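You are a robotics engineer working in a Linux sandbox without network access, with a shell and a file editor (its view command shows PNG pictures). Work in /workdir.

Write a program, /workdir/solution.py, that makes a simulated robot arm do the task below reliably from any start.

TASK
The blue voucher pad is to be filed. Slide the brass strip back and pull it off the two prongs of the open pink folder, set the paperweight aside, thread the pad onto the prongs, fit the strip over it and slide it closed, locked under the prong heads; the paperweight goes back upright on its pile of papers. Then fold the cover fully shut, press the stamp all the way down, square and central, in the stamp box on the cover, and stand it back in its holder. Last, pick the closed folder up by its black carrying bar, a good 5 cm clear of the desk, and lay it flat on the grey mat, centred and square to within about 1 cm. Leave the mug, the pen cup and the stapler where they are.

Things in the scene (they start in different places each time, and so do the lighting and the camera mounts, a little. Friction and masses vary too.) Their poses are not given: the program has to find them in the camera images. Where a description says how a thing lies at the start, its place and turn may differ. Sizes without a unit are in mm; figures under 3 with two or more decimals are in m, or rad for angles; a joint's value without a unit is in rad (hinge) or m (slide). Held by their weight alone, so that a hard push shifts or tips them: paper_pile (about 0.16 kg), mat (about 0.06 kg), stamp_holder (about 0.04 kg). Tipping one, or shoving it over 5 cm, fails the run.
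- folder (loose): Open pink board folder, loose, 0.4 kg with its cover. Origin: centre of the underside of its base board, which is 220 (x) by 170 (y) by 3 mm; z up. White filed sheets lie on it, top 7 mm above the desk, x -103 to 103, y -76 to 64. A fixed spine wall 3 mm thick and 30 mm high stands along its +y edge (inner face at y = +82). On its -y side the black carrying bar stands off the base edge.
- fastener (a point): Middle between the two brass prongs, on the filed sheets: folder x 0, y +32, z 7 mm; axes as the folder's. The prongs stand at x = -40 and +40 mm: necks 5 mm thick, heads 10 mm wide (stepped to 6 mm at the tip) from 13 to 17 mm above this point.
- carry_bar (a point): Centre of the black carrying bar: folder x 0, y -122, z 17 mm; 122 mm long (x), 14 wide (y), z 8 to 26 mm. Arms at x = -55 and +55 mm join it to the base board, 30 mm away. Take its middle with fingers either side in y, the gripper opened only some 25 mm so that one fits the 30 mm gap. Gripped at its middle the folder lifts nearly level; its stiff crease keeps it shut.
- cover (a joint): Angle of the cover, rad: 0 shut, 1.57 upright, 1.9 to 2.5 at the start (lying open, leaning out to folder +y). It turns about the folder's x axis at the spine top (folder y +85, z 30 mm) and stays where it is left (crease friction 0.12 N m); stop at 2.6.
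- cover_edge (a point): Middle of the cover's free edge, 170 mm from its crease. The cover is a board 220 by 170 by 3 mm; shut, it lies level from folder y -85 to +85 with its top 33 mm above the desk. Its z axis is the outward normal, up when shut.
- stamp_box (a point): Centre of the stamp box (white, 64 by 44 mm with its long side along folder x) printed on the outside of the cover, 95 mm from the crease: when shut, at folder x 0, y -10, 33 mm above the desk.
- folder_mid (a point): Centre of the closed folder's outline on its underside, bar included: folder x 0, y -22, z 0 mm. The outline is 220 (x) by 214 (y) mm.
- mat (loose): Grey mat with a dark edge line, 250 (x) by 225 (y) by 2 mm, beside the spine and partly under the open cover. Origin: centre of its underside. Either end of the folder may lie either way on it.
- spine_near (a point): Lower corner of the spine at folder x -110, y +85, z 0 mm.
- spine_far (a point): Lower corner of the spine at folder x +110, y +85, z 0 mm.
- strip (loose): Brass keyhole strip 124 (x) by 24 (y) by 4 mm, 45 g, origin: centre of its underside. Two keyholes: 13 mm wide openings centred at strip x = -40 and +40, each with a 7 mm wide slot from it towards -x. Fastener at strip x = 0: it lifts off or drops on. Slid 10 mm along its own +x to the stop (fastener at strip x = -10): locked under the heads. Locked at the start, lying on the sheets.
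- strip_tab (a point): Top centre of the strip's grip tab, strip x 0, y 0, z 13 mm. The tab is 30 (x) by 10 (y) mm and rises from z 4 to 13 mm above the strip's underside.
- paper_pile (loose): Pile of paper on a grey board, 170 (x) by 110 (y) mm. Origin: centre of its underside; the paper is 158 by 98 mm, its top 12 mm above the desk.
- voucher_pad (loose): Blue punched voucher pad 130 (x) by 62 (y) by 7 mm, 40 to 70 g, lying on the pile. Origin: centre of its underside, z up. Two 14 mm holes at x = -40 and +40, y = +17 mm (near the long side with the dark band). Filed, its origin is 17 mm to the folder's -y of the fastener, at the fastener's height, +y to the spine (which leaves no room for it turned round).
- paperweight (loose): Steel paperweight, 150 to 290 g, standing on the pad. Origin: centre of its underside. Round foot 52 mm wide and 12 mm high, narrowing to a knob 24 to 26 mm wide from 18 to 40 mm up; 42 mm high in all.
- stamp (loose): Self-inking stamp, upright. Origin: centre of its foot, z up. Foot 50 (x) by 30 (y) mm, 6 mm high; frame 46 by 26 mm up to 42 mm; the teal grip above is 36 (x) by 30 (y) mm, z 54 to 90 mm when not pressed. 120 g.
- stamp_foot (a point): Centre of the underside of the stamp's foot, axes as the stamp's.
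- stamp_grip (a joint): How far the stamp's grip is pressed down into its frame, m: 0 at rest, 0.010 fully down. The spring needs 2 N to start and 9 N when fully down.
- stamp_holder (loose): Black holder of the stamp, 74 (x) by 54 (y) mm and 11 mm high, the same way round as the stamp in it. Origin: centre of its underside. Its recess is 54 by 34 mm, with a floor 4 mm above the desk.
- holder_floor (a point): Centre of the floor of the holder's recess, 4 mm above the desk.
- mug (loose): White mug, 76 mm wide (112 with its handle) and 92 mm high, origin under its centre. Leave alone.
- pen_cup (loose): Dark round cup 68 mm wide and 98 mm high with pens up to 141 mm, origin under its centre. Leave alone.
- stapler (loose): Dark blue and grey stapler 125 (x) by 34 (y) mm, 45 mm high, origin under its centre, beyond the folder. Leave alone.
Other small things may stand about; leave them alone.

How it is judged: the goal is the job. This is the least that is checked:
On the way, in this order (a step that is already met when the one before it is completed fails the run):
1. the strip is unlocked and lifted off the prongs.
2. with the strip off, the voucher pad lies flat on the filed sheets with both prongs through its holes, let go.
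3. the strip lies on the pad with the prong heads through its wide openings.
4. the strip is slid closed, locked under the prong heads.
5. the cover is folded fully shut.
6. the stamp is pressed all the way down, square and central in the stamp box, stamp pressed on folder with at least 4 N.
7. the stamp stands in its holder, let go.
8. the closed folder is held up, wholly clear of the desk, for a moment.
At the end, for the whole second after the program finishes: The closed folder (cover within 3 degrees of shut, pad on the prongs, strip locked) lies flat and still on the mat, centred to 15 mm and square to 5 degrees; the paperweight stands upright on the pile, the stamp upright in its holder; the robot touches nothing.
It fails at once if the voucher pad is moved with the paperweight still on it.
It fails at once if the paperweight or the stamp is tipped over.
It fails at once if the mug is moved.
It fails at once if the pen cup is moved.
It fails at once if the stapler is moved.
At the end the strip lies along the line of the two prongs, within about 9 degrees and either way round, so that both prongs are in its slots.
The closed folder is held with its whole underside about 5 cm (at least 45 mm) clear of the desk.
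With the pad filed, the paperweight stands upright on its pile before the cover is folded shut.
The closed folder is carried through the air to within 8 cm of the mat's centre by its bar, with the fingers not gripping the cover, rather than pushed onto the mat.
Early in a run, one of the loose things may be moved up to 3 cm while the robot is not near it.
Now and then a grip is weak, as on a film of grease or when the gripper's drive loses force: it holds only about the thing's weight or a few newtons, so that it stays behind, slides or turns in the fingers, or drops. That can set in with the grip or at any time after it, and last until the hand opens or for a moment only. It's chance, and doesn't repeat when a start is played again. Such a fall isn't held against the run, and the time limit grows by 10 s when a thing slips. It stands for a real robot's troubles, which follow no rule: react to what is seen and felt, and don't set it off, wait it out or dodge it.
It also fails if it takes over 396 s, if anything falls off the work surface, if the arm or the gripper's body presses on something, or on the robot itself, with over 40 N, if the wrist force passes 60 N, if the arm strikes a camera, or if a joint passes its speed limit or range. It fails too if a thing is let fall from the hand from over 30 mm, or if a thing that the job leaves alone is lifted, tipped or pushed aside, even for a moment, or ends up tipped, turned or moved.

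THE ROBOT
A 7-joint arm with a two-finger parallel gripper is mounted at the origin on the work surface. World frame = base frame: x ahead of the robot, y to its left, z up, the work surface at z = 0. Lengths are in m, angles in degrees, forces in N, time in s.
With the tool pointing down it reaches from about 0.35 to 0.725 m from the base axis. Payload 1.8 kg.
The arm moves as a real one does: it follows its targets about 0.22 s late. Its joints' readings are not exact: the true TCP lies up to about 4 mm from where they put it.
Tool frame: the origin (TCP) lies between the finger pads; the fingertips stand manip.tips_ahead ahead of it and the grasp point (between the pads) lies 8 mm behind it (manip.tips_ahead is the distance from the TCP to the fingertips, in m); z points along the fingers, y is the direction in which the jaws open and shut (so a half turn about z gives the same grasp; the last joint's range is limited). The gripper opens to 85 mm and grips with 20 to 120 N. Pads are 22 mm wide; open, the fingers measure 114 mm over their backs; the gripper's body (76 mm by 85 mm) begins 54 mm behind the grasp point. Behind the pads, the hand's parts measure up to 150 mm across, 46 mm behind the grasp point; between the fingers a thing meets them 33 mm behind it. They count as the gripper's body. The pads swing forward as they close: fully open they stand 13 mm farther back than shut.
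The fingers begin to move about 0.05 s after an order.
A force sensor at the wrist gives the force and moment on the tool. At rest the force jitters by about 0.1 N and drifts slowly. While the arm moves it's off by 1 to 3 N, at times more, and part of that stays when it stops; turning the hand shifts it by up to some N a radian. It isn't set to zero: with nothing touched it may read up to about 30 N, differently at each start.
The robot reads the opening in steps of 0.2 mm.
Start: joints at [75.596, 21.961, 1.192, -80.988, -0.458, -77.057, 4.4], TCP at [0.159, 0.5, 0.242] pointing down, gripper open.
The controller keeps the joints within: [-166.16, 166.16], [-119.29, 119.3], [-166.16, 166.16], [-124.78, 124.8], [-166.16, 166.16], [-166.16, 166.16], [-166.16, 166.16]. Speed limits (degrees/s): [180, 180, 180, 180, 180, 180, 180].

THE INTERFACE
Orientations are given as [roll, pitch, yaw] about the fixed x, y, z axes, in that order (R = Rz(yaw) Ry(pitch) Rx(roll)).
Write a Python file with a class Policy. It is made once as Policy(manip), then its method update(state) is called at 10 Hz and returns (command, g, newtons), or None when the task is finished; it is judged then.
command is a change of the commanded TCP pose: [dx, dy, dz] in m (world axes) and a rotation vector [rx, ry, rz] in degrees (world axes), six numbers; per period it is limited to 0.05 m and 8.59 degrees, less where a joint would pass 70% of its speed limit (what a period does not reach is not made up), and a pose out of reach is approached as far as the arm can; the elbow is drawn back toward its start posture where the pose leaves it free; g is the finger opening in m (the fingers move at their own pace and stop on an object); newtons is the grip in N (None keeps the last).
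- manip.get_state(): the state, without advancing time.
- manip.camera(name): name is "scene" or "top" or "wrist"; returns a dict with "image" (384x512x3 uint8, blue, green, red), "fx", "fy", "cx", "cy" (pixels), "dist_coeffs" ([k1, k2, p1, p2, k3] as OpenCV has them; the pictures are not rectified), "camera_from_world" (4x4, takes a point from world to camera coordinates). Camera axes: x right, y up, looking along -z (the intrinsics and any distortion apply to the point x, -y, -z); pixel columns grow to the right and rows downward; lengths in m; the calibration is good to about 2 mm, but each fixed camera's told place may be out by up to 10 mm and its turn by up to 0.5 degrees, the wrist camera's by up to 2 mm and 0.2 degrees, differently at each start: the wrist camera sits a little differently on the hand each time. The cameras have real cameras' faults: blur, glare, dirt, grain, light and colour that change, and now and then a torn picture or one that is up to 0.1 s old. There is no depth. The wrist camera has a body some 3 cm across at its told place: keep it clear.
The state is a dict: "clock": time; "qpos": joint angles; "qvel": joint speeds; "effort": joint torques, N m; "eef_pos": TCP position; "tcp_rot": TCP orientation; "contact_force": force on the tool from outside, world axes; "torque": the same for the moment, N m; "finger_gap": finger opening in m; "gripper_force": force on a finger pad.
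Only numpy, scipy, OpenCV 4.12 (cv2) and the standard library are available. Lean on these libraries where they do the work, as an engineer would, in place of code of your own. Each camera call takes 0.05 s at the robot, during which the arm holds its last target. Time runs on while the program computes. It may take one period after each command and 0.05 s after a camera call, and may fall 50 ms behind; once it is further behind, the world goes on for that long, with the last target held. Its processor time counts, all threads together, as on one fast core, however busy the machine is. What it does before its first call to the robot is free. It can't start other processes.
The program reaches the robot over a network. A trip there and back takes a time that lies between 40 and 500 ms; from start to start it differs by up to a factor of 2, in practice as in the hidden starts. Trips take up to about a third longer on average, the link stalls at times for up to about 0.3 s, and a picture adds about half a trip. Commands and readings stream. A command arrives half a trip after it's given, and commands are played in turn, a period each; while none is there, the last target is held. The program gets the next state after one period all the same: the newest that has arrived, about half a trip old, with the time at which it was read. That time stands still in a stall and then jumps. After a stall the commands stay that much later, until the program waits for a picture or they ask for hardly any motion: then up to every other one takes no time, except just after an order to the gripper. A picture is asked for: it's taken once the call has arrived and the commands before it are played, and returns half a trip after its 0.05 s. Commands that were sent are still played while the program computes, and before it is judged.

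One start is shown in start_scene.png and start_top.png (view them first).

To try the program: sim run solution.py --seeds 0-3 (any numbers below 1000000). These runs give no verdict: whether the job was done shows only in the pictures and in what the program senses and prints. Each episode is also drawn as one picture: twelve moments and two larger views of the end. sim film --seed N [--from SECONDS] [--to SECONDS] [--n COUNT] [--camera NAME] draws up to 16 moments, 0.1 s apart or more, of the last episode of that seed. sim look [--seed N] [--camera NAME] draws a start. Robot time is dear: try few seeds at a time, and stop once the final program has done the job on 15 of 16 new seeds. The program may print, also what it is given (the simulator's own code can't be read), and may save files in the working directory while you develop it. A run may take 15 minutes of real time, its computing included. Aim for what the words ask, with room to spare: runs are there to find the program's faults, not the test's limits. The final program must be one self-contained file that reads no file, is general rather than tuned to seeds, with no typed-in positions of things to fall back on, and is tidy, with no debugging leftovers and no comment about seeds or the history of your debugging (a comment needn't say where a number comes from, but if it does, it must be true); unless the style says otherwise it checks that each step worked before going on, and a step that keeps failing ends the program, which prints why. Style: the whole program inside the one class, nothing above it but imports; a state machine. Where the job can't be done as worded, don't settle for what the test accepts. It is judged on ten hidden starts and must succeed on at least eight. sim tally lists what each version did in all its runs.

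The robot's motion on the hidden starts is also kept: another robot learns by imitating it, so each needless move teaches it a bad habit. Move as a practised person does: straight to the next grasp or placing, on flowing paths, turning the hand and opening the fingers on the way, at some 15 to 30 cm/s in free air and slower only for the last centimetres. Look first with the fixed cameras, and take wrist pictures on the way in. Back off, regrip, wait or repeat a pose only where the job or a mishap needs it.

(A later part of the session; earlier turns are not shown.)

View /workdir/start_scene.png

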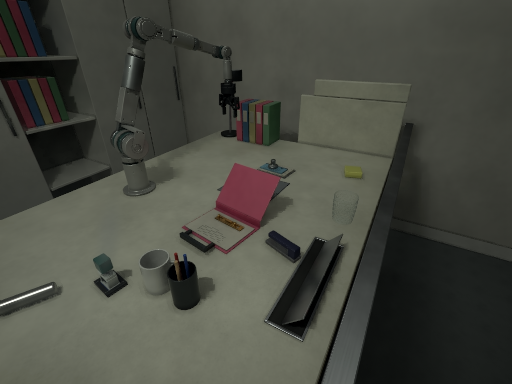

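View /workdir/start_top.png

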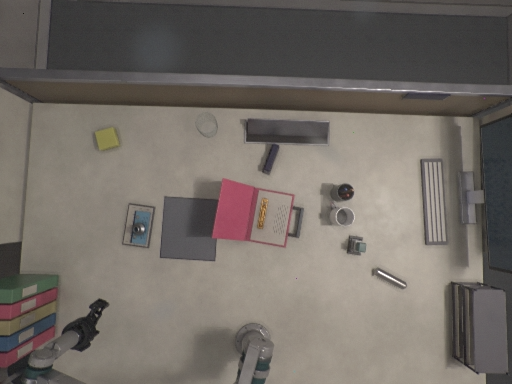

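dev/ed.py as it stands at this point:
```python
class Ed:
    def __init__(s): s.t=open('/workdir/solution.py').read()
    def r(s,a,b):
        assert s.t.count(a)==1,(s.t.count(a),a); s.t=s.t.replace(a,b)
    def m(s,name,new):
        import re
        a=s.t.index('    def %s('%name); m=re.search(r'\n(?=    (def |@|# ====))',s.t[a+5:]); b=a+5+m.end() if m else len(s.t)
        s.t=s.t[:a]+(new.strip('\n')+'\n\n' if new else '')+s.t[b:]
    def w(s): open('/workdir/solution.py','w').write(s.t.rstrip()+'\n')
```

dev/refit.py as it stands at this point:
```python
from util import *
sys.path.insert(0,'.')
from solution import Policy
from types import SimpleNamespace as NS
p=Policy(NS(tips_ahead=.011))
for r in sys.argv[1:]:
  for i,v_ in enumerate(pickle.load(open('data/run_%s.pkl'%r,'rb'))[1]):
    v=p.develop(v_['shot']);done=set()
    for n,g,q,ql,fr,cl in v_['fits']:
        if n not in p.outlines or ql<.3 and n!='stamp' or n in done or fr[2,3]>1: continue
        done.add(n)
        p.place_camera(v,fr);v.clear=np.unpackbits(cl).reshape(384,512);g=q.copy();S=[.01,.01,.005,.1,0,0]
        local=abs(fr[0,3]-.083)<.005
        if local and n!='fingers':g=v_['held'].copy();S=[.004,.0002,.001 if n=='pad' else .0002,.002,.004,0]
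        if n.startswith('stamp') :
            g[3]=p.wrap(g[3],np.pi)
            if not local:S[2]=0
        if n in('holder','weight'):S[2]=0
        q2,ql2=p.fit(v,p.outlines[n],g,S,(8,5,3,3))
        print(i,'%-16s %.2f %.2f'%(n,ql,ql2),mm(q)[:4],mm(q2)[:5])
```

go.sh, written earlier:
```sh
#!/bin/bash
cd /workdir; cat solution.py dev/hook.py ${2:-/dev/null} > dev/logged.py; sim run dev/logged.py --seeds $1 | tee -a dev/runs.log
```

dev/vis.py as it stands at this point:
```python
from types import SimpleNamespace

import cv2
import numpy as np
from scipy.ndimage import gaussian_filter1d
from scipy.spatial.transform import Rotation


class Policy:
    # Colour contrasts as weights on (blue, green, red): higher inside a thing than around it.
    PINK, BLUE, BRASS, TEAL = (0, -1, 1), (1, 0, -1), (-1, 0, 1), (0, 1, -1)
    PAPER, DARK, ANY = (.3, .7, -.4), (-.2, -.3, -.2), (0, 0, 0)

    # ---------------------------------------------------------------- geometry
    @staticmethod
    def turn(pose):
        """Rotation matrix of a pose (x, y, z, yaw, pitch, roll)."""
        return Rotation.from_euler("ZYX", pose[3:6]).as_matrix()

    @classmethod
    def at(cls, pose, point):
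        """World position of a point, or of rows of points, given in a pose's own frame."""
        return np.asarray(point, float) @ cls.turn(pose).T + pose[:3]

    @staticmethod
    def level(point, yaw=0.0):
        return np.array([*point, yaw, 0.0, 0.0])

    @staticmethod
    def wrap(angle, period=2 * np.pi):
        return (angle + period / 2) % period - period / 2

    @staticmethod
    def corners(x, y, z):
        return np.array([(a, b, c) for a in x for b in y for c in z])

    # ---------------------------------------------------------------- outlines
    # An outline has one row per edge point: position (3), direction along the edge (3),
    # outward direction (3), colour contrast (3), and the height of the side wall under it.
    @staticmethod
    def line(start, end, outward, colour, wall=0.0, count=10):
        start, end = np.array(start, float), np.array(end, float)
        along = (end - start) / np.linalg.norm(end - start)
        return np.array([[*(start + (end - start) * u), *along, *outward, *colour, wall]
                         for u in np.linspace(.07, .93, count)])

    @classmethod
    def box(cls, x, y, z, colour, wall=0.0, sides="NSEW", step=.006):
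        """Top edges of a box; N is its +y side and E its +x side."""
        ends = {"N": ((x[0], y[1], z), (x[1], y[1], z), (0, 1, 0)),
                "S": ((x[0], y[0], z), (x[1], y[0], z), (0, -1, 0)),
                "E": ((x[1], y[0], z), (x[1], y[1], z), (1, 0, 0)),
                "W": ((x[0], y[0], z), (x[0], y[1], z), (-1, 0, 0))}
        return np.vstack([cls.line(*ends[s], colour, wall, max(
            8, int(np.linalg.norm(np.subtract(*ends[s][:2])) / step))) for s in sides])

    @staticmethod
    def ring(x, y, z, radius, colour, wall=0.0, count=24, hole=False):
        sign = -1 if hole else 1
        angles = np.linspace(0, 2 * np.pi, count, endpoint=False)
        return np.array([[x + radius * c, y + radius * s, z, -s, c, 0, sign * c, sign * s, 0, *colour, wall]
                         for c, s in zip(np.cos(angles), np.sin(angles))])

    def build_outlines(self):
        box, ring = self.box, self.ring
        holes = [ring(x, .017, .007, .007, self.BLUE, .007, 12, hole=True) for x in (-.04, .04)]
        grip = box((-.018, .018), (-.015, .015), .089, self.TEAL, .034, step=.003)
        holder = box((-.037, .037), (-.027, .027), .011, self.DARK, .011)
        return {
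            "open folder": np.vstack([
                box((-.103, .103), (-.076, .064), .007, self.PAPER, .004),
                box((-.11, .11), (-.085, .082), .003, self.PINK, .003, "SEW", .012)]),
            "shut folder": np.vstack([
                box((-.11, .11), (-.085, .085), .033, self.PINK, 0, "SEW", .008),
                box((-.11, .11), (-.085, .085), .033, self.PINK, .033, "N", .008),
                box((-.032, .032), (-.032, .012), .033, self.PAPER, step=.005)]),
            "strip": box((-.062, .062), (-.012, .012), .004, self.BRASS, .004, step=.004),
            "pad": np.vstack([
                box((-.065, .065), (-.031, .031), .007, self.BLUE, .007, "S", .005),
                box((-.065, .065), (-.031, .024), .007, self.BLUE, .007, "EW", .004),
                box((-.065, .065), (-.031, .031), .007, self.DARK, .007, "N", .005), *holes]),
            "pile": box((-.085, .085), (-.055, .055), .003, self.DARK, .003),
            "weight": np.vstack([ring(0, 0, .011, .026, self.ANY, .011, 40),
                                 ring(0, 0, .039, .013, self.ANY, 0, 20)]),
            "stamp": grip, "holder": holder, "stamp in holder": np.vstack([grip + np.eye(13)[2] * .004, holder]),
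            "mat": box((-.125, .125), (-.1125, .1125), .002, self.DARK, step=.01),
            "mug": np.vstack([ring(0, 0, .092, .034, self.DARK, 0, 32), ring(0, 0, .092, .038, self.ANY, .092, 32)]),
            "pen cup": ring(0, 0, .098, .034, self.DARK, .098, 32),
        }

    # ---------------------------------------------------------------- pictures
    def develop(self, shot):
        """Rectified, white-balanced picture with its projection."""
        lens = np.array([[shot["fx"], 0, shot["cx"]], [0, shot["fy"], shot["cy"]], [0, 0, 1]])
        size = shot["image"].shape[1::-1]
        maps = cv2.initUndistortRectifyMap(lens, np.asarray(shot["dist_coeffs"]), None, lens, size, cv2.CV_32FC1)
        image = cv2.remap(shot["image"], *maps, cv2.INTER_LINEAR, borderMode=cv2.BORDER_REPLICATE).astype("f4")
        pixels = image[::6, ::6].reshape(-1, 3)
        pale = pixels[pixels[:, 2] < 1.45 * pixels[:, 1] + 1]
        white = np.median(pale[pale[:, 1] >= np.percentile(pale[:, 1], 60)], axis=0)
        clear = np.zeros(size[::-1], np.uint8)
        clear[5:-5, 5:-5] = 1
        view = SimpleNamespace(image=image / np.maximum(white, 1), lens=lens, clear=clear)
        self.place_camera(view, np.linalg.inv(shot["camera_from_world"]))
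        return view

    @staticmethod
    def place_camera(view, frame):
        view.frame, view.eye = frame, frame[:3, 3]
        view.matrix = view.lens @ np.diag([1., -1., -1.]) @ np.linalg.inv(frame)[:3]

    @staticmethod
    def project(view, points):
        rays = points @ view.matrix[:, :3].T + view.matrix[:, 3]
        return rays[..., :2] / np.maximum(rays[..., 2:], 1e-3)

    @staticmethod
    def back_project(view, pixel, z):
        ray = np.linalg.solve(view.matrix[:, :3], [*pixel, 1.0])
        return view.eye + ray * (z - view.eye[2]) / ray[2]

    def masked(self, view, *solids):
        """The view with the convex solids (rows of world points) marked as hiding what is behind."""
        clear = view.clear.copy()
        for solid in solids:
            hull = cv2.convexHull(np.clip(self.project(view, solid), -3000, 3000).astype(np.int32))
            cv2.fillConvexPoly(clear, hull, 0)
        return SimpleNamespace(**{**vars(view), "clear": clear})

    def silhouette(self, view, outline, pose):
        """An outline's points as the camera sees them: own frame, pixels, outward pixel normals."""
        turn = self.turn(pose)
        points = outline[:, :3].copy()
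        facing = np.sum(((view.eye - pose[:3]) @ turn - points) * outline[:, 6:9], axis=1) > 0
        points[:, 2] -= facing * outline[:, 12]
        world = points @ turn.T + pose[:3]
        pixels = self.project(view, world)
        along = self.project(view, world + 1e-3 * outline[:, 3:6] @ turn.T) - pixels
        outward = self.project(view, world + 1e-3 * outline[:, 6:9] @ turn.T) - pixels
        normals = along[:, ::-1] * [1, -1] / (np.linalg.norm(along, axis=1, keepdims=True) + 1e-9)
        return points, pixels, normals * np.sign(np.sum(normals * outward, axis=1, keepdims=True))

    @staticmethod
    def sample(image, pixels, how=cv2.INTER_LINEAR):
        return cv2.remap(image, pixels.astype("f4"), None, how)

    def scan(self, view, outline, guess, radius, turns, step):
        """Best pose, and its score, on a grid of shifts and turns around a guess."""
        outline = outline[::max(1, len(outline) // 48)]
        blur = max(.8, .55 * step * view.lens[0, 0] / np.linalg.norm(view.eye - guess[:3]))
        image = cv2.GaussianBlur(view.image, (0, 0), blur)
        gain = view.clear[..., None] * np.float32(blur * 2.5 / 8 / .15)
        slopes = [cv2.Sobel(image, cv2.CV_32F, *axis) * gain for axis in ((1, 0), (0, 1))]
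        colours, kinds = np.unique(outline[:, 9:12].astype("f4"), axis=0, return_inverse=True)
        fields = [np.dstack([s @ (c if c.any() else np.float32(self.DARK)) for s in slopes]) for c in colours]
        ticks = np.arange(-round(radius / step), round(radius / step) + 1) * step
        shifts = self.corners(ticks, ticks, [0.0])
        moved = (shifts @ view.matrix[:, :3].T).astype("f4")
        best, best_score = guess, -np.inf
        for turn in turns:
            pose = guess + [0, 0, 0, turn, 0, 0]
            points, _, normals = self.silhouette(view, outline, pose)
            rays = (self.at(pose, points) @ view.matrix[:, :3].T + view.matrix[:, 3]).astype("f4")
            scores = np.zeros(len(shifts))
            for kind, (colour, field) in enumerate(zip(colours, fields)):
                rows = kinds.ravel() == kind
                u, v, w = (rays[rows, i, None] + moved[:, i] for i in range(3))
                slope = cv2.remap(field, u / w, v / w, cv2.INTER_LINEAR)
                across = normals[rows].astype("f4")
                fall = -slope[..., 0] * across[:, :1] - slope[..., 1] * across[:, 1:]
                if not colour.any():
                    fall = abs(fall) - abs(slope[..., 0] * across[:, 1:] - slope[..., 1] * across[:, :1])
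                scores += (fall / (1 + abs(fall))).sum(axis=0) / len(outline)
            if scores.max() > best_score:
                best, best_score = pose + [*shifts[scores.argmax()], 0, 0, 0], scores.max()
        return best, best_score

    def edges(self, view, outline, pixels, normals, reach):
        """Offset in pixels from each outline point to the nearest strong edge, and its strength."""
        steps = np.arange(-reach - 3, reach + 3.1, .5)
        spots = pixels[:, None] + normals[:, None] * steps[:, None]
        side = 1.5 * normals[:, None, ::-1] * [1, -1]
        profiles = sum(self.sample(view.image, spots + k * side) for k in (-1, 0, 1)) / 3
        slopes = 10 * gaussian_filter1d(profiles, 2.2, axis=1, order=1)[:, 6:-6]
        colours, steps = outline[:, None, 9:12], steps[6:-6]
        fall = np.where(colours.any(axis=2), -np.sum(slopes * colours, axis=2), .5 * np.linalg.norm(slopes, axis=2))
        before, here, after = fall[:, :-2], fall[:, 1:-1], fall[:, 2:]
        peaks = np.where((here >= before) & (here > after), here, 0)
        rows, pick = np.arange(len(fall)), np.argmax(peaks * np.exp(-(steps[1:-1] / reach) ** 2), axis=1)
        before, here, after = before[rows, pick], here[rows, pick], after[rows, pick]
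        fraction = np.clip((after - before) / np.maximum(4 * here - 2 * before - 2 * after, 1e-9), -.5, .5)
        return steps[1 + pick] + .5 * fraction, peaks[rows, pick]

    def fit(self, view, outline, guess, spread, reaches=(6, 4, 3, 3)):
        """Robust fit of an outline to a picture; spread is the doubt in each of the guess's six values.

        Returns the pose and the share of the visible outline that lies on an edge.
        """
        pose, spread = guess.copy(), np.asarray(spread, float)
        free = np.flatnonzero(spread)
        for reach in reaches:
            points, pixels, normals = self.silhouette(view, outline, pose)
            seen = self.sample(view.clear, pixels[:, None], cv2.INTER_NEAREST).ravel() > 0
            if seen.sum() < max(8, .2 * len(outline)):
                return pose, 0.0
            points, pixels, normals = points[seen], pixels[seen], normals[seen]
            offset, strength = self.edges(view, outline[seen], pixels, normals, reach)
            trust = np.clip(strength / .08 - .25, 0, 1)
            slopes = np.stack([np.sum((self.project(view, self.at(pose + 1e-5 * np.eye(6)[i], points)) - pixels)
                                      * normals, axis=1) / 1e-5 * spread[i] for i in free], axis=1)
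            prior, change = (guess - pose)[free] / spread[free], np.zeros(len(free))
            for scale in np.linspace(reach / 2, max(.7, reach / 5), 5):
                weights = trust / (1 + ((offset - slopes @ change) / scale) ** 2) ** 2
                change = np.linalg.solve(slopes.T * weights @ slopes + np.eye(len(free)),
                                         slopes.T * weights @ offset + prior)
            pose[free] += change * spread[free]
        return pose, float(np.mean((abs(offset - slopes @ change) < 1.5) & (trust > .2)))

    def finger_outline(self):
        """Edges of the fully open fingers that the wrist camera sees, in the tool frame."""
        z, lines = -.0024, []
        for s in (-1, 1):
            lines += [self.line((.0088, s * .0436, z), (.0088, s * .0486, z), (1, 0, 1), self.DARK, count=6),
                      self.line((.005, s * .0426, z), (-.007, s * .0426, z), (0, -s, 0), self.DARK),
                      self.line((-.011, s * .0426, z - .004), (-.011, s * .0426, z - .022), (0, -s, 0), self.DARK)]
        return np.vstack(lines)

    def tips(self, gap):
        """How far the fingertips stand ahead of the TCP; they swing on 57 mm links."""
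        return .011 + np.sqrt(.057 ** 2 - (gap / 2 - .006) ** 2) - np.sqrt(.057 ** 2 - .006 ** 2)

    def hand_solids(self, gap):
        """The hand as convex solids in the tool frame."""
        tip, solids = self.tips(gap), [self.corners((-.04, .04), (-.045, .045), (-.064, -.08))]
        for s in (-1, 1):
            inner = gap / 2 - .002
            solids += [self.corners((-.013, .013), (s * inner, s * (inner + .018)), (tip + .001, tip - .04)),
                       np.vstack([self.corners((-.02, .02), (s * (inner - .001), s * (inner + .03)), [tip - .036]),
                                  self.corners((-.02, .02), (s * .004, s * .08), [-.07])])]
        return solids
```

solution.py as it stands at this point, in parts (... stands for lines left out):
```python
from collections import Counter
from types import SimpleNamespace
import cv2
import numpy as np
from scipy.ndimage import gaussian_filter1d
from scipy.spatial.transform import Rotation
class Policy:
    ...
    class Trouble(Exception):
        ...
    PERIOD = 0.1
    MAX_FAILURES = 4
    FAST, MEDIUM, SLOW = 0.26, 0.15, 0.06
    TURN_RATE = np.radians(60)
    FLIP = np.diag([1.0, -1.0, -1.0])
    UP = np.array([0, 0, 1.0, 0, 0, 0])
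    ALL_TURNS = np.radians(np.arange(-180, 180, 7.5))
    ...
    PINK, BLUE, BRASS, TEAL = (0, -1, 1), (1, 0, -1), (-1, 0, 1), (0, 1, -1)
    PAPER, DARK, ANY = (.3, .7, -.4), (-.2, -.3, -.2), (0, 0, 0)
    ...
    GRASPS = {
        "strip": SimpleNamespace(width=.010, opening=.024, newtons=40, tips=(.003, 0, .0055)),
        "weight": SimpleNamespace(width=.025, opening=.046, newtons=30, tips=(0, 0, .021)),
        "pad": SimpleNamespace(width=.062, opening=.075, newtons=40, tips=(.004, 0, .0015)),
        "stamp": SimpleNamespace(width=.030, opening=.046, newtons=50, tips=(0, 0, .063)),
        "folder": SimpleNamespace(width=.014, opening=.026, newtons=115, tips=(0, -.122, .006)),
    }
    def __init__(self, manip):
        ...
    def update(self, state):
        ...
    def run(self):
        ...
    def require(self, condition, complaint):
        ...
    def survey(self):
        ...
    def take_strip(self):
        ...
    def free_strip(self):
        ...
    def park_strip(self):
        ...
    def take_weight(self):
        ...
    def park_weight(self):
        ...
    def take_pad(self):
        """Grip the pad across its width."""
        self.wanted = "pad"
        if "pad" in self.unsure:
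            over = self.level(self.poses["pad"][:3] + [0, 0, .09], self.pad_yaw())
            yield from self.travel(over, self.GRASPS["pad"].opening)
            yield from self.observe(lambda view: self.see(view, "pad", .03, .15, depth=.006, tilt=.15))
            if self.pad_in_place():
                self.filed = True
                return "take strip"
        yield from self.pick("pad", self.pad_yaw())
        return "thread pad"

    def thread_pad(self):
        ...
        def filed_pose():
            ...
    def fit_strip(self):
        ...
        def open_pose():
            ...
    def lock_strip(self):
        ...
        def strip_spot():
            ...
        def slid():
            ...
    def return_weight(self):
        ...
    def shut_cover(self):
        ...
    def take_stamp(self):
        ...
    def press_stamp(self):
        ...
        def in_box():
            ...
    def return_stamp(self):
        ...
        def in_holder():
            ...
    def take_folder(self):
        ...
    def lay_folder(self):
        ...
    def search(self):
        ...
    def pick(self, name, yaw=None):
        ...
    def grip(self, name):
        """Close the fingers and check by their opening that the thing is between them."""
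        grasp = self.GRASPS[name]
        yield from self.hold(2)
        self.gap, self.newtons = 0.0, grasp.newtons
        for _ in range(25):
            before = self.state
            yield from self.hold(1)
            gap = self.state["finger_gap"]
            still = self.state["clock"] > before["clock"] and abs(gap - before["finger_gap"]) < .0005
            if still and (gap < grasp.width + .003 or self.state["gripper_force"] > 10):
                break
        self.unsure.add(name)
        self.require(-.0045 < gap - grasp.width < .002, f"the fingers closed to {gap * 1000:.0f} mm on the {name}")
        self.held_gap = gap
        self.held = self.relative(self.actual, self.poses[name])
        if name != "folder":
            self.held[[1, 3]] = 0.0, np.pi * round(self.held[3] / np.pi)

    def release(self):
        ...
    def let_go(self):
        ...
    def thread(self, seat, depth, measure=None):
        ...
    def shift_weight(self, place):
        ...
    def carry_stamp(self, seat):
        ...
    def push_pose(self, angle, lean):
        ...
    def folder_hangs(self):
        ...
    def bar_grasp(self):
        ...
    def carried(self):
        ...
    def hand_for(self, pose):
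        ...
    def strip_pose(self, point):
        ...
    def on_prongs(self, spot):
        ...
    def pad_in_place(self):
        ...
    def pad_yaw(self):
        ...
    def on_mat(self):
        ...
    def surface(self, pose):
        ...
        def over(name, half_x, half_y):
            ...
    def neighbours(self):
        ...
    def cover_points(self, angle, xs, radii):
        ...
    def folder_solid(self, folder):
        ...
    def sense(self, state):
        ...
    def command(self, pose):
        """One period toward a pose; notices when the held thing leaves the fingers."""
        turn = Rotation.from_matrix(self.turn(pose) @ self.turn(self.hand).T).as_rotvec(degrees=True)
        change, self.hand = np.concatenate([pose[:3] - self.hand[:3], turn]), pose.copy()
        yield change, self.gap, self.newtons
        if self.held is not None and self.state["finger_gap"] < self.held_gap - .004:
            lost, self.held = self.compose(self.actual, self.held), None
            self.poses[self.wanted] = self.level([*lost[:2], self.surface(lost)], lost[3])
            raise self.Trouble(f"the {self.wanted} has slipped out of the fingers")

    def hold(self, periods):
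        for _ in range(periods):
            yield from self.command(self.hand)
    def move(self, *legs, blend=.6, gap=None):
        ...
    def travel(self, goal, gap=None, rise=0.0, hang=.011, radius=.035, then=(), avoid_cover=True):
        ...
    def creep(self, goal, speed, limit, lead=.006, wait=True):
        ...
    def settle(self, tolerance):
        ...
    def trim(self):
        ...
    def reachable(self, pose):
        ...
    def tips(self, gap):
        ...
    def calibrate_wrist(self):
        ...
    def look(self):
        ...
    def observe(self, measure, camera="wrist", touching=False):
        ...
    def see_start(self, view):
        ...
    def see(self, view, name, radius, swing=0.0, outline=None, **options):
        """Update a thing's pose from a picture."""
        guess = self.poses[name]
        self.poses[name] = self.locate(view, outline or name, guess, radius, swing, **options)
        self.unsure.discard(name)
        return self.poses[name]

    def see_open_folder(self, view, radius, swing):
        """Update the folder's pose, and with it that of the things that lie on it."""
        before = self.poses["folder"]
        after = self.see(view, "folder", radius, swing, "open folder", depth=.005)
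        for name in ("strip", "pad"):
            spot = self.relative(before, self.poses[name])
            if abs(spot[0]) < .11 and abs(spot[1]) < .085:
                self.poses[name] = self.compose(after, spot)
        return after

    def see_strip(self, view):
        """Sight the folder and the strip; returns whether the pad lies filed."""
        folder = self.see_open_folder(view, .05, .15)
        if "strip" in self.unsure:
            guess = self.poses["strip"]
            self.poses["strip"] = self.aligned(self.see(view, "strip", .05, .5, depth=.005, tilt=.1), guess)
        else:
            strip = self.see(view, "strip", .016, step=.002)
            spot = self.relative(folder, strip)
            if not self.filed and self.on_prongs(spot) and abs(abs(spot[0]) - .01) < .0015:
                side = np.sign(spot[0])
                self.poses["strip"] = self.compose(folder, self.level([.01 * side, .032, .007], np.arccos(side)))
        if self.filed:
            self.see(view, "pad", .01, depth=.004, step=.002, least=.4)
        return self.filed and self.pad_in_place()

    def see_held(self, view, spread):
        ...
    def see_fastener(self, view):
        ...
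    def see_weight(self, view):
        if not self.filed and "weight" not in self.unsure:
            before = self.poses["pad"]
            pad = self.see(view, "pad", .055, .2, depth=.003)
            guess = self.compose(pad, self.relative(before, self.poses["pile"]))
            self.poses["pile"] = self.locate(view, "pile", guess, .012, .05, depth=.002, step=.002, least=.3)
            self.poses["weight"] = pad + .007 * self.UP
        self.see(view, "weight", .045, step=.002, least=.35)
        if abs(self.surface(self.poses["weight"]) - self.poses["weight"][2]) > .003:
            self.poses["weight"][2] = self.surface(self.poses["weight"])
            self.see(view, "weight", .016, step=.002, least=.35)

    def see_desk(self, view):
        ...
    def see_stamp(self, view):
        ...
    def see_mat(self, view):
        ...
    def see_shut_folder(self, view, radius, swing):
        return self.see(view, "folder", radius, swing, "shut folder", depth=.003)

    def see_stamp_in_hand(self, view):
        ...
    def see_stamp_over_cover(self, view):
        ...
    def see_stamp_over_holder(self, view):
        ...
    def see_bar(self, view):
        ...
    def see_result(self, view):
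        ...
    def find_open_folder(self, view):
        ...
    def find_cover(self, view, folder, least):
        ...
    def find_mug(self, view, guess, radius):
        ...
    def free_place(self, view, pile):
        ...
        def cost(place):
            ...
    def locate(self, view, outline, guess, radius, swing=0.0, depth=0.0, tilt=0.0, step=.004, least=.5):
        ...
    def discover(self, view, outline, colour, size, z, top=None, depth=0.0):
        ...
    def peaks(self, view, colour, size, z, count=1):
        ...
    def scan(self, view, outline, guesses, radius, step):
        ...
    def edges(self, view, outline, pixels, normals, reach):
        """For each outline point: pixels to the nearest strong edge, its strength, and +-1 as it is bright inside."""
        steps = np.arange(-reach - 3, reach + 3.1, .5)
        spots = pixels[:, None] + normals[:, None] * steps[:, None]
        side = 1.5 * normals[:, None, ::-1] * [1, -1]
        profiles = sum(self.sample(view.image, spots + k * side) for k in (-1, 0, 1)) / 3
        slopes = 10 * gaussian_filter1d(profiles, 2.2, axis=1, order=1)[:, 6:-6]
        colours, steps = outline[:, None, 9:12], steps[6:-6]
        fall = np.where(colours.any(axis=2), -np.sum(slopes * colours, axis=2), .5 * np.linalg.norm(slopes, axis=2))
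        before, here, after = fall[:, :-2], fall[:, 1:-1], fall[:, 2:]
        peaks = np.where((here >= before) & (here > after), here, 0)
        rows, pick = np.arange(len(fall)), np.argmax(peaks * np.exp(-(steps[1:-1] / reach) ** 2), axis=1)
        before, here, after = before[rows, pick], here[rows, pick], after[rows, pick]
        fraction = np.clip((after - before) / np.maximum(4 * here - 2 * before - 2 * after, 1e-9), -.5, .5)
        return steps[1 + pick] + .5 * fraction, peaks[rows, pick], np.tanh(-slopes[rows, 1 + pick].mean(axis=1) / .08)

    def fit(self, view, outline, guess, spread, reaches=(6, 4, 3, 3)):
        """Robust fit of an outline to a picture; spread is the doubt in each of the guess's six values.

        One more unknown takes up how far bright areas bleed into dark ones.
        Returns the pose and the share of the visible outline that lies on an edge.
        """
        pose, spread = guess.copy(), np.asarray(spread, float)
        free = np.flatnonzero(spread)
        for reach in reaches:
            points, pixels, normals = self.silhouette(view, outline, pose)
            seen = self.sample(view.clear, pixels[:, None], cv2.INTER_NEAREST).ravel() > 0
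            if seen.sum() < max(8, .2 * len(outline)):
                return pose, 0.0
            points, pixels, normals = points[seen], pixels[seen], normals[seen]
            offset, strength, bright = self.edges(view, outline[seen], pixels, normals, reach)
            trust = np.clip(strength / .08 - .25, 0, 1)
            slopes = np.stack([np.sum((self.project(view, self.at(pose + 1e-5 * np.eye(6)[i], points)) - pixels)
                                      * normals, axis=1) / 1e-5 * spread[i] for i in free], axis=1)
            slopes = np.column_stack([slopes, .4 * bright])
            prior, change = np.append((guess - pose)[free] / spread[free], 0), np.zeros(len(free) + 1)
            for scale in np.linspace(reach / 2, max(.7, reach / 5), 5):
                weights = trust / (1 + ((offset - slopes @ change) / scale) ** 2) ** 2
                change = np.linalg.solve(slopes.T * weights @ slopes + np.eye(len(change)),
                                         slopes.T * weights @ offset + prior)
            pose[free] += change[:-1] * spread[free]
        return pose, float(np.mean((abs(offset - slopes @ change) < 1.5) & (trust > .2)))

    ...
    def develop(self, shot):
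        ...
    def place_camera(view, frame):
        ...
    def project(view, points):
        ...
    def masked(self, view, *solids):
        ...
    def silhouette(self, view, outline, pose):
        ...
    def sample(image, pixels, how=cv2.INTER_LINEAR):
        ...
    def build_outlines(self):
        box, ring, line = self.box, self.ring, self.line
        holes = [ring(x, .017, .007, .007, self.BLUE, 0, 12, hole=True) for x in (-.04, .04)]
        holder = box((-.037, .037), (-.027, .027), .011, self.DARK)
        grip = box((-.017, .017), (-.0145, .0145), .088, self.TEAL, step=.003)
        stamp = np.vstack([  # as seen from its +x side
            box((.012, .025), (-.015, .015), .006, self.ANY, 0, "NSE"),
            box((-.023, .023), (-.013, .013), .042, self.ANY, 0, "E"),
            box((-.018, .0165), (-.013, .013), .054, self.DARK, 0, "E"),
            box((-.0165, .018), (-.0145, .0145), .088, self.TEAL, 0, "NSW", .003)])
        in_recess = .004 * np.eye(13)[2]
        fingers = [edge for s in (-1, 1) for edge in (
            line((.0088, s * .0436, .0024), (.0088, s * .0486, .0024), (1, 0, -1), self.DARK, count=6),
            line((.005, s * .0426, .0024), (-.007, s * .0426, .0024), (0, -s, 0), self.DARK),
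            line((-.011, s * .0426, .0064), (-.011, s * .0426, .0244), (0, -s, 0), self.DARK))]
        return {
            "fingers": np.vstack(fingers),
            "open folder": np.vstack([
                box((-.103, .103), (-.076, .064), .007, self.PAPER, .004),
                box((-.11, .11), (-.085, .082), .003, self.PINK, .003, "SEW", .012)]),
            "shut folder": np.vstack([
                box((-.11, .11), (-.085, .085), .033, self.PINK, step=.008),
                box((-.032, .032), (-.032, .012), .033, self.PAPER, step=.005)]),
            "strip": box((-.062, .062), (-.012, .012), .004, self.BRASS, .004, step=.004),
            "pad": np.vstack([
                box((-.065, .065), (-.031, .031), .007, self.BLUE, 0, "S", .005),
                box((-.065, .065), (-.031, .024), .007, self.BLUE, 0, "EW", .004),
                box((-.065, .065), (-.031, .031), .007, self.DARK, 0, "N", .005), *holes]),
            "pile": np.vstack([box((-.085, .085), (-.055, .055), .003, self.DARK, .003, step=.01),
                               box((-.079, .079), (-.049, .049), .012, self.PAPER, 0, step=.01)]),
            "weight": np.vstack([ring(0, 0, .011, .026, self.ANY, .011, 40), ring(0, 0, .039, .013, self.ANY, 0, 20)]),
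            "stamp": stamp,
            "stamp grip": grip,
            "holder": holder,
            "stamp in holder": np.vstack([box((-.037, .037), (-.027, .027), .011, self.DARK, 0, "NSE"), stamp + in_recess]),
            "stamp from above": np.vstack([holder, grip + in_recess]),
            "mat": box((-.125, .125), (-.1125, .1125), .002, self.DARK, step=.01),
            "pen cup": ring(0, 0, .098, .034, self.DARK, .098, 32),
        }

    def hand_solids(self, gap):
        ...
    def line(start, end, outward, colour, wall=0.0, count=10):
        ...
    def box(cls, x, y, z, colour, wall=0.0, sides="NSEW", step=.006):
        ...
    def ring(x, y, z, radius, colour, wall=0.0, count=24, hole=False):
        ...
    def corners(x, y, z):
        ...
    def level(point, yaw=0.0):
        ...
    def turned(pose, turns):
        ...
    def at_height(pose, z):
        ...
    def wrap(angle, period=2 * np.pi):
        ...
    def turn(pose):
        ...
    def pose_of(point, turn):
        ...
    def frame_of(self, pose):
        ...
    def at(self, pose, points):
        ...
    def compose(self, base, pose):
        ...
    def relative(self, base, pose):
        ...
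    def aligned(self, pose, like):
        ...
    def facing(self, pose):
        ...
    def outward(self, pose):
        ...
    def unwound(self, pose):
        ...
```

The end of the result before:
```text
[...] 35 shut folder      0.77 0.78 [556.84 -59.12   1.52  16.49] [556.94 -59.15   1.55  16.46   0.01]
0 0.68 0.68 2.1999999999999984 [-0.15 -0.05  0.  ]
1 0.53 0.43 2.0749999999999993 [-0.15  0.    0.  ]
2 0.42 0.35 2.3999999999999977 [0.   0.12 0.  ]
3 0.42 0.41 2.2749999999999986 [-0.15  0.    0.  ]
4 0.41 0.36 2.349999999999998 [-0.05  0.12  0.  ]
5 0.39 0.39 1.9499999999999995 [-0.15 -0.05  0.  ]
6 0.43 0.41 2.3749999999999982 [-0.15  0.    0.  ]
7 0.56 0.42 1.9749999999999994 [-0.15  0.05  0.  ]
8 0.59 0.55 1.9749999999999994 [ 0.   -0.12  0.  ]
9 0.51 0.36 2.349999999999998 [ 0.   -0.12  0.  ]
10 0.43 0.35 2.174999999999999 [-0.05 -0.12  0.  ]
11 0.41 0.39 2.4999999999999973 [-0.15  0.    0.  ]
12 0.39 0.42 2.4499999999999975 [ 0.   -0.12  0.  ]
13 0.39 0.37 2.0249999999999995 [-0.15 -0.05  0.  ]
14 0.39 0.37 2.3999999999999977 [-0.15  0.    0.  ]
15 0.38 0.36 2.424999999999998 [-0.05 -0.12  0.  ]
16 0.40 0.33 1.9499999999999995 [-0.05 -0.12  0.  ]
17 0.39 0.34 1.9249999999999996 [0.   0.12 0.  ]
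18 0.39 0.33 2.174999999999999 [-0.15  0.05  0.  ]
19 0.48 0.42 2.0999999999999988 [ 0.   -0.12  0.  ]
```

```bash
cd /workdir; cat > dev/e2.py <<'E'
from ed import Ed
e=Ed()
e.r('''"""For each outline point: pixels to the nearest strong edge, its strength, and +-1 as it is bright inside."""''','''"""Offset in pixels from each outline point to the nearest strong edge, and its strength."""''')
e.r(", np.tanh(-slopes[rows, 1 + pick].mean(axis=1) / .08)","")
e.r("offset, strength, bright = self.edges(","offset, strength = self.edges(")
e.r('''            slopes = np.column_stack([slopes, .4 * bright])
            prior, change = np.append((guess - pose)[free] / spread[free], 0), np.zeros(len(free) + 1)
''','''            prior, change = (guess - pose)[free] / spread[free], np.zeros(len(free))
''')
e.r("change[:-1] * spread","change * spread")
e.r("        One more unknown takes up how far bright areas bleed into dark ones.\n","")
e.r('''box((.012, .025), (-.015, .015), .006, self.ANY, 0, "NSE")''','''box((-.025, .025), (-.014, .014), .006, self.ANY, 0, "E")''')
e.r('''            self.poses["weight"] = pad + .007 * self.UP
''','''            pad[2] = (pad[2] + 3 * (self.poses["pile"][2] + .012)) / 4
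            self.poses["weight"] = pad + .007 * self.UP
''')
e.r('''lambda view: self.see(view, "pad", .03, .15, depth=.006, tilt=.15))''','''lambda view: self.see_astray(view, "pad"))''')
e.r('''            guess = self.poses["strip"]
            self.poses["strip"] = self.aligned(self.see(view, "strip", .05, .5, depth=.005, tilt=.1), guess)
''','''            self.see_astray(view, "strip")
''')
e.r('''    def see_open_folder(''','''    def see_astray(self, view, name):
        """Sight a pad or strip that has slipped, and may lie flat or be propped up on something."""
        pose = self.see(view, name, .05, .5, depth=.006, tilt=.1 if name == "pad" else .03)
        rest = self.surface(pose)
        if pose[2] < rest + .002 and np.abs(pose[4:]).max() < .04:
            self.poses[name] = self.level([*pose[:2], rest], pose[3])
            self.see(view, name, 0)

    def see_open_folder(''')
e.r('''return self.see(view, "folder", radius, swing, "shut folder", depth=.003)''','''return self.see(view, "folder", radius, swing, "shut folder", depth=.0002)''')
e.r('''        self.gap, self.newtons = 0.0, grasp.newtons
''','''        self.gap, self.newtons, self.tare = 0.0, grasp.newtons, self.wrench.copy()
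''')
e.r('''            if still and (gap < grasp.width + .003 or self.state["gripper_force"] > 10):''','''            if still and (gap < grasp.width + .003 or self.state["gripper_force"] > 2):''')
e.r('''        self.held_gap = gap
''','''        self.require(self.state["gripper_force"] > .4 * grasp.newtons, f"the grip on the {name} is weak")
        self.held_gap = gap
''')
e.r('''            raise self.Trouble(f"the {self.wanted} has slipped out of the fingers")
''','''            raise self.Trouble(f"the {self.wanted} has slipped out of the fingers")
        if self.held is not None and self.state["finger_gap"] > self.held_gap + .005:
            self.held_gap = self.state["finger_gap"]
            self.require(self.wanted != "folder", "the folder has prised the fingers open")
''')
e.w()
E
python3 dev/e2.py; python3 dev/refit.py 218301752 | grep stamp; time dev/go.sh 0-3
```

```text
13 stamp in holder  0.67 0.95 [ 544.34 -280.25   -0.06  161.03] [ 545.92 -280.75   -0.06  -18.91    0.  ]
15 stamp            0.05 0.61 [ -0.21  -0.   -73.41 180.  ] [  2.22  -0.   -73.61   0.     0.01]
16 stamp            0.05 0.61 [ -0.18  -0.   -73.47 180.  ] [  2.28   0.   -73.61   0.01  -0.01]
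17 stamp            0.05 0.55 [ -0.21  -0.   -73.41 180.  ] [  2.35   0.   -73.61   0.01  -0.03]
18 stamp            0.50 0.69 [ 557.64  -50.31   32.94 -164.38] [555.62 -50.16  32.94  15.61   0.01]
19 stamp            0.50 0.73 [ 557.68  -50.23   32.94 -164.22] [555.68 -50.07  32.94  15.61   0.01]
20 stamp            0.50 0.80 [ 557.7   -50.22   32.94 -164.05] [555.74 -50.1   32.94  16.16   0.01]
21 stamp            0.71 0.42 [540.7  -51.06  -0.02 -71.22] [539.92 -50.36  -0.02 -73.46   0.  ]
22 stamp            0.45 0.47 [559.89 -53.47  32.94 106.05] [559.99 -51.36  32.94 -73.73   0.  ]
23 stamp            0.45 0.44 [560.07 -53.46  32.94 105.87] [560.12 -51.37  32.94 -74.78   0.  ]
24 stamp            0.45 0.47 [559.9  -53.42  32.94 105.51] [560.06 -51.31  32.94 -74.54   0.  ]
25 stamp            0.62 0.64 [ 555.85  -45.51   18.35 -164.  ] [558.01 -43.87  18.35  16.39   0.  ]
26 stamp            0.52 0.84 [ 557.81  -50.21   32.94 -164.4 ] [555.88 -50.11  32.94  15.67   0.  ]
27 stamp            0.30 0.58 [  0.26   0.   -73.58 180.  ] [ -0.97   0.   -73.55  -0.    -0.03]
28 stamp            0.00 0.24 [  8.64   0.   -74.13 180.  ] [  8.4    0.   -74.13   0.    -0.85]
29 stamp            0.40 0.58 [  0.55   0.   -73.82 180.  ] [ -0.11   0.   -73.83   0.01  -0.66]
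30 stamp            0.50 0.55 [  0.56   0.   -73.86 180.  ] [ -0.13   0.   -73.81   0.01  -0.64]
seed 0: ran (104.07 s, 0.31 s of it while the program computed)
  peaks (forces smoothed over 0.04 s; joint_speed as a share of its limit): {'wrist_N': 19.55, 'joint_speed': 0.25}
  printed:
    7.8 s, free strip: the strip has slipped out of the fingers
    13.9 s, free strip: the strip has slipped out of the fingers
    84.9 s: the stamp has shifted in the fingers
    The job is done after 102.4 s.
    RUN 219307144 survey@0.0 take strip@0.8 free strip@6.3 take strip@8.8 free strip@12.4 take strip@14.9 free strip@18.4 park strip@20.8 take weight@22.9 park weight@28.8 take pad@31.7 thread pad@34.8 take strip@41.5 fit strip@45.4 lock strip@49.4 take weight@54.7 return weight@60.4 shut cover@65.0 take stamp@71.0 press stamp@76.4 return stamp@81.9 take folder@87.6 lay folder@95.0
seed 1: ran (156.33 s, 0.77 s of it while the program computed)
  peaks (forces smoothed over 0.04 s; joint_speed as a share of its limit): {'wrist_N': 21.71, 'joint_speed': 0.26}
  printed:
    25.3 s, thread pad: the pad has slipped out of the fingers
    55.7 s, lock strip: the strip is not locked
    68.6 s, lock strip: the strip is not locked
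    81.3 s, lock strip: the strip is not locked
    141.5 s, lay folder: the shut folder is not to be seen
    The job is done after 154.4 s.
    RUN 219306773 survey@0.0 take strip@1.2 free strip@7.6 park strip@10.2 take weight@12.3 park weight@18.6 take pad@21.4 thread pad@24.3 search@25.5 take pad@27.5 thread pad@32.0 take strip@39.3 fit strip@43.6 lock strip@48.2 take strip@57.5 lock strip@61.6 take strip@70.5 lock strip@74.3 take strip@83.2 lock strip@87.2 take weight@90.2 return weight@96.5 shut cover@101.2 take stamp@107.9 press stamp@113.4 return stamp@118.9 take folder@124.9 lay folder@132.0 take folder@141.5 lay folder@147.8
seed 2: ran (99.64 s, 0.49 s of it while the program computed)
  peaks (forces smoothed over 0.04 s; joint_speed as a share of its limit): {'wrist_N': 19.85, 'joint_speed': 0.37}
  printed:
    25.0 s, thread pad: the pad has slipped out of the fingers
    81.0 s: the stamp has shifted in the fingers
    The job is done after 98.0 s.
    RUN 219306547 survey@0.0 take strip@0.8 free strip@7.1 park strip@9.5 take weight@11.6 park weight@18.2 take pad@21.1 thread pad@24.1 search@26.0 take pad@27.7 thread pad@31.8 take strip@39.6 fit strip@43.7 lock strip@47.6 take weight@50.2 return weight@56.8 shut cover@61.4 take stamp@68.0 press stamp@73.2 return stamp@78.3 take folder@83.5 lay folder@90.2
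seed 3: ran (95.63 s, 0.31 s of it while the program computed)
  peaks (forces smoothed over 0.04 s; joint_speed as a share of its limit): {'wrist_N': 16.57, 'joint_speed': 0.34}
  printed:
    70.8 s: the stamp has shifted in the fingers
    The job is done after 93.9 s.
    RUN 219306938 survey@0.0 take strip@0.8 free strip@7.4 park strip@9.9 take weight@12.0 park weight@18.5 take pad@21.4 thread pad@24.3 take strip@31.8 fit strip@35.7 lock strip@39.9 take weight@45.2 return weight@51.5 shut cover@56.1 take stamp@62.7 press stamp@68.1 return stamp@73.8 take folder@79.1 lay folder@85.9
seed 0 drawn, picture: /workdir/pics/film_28_0.png
seed 1 drawn, picture: /workdir/pics/film_28_1.png
seed 2 drawn, picture: /workdir/pics/film_28_2.png
seed 3 drawn, picture: /workdir/pics/film_28_3.png
4 run

real	7m45.179s
user	0m0.067s
sys	0m0.035s
```

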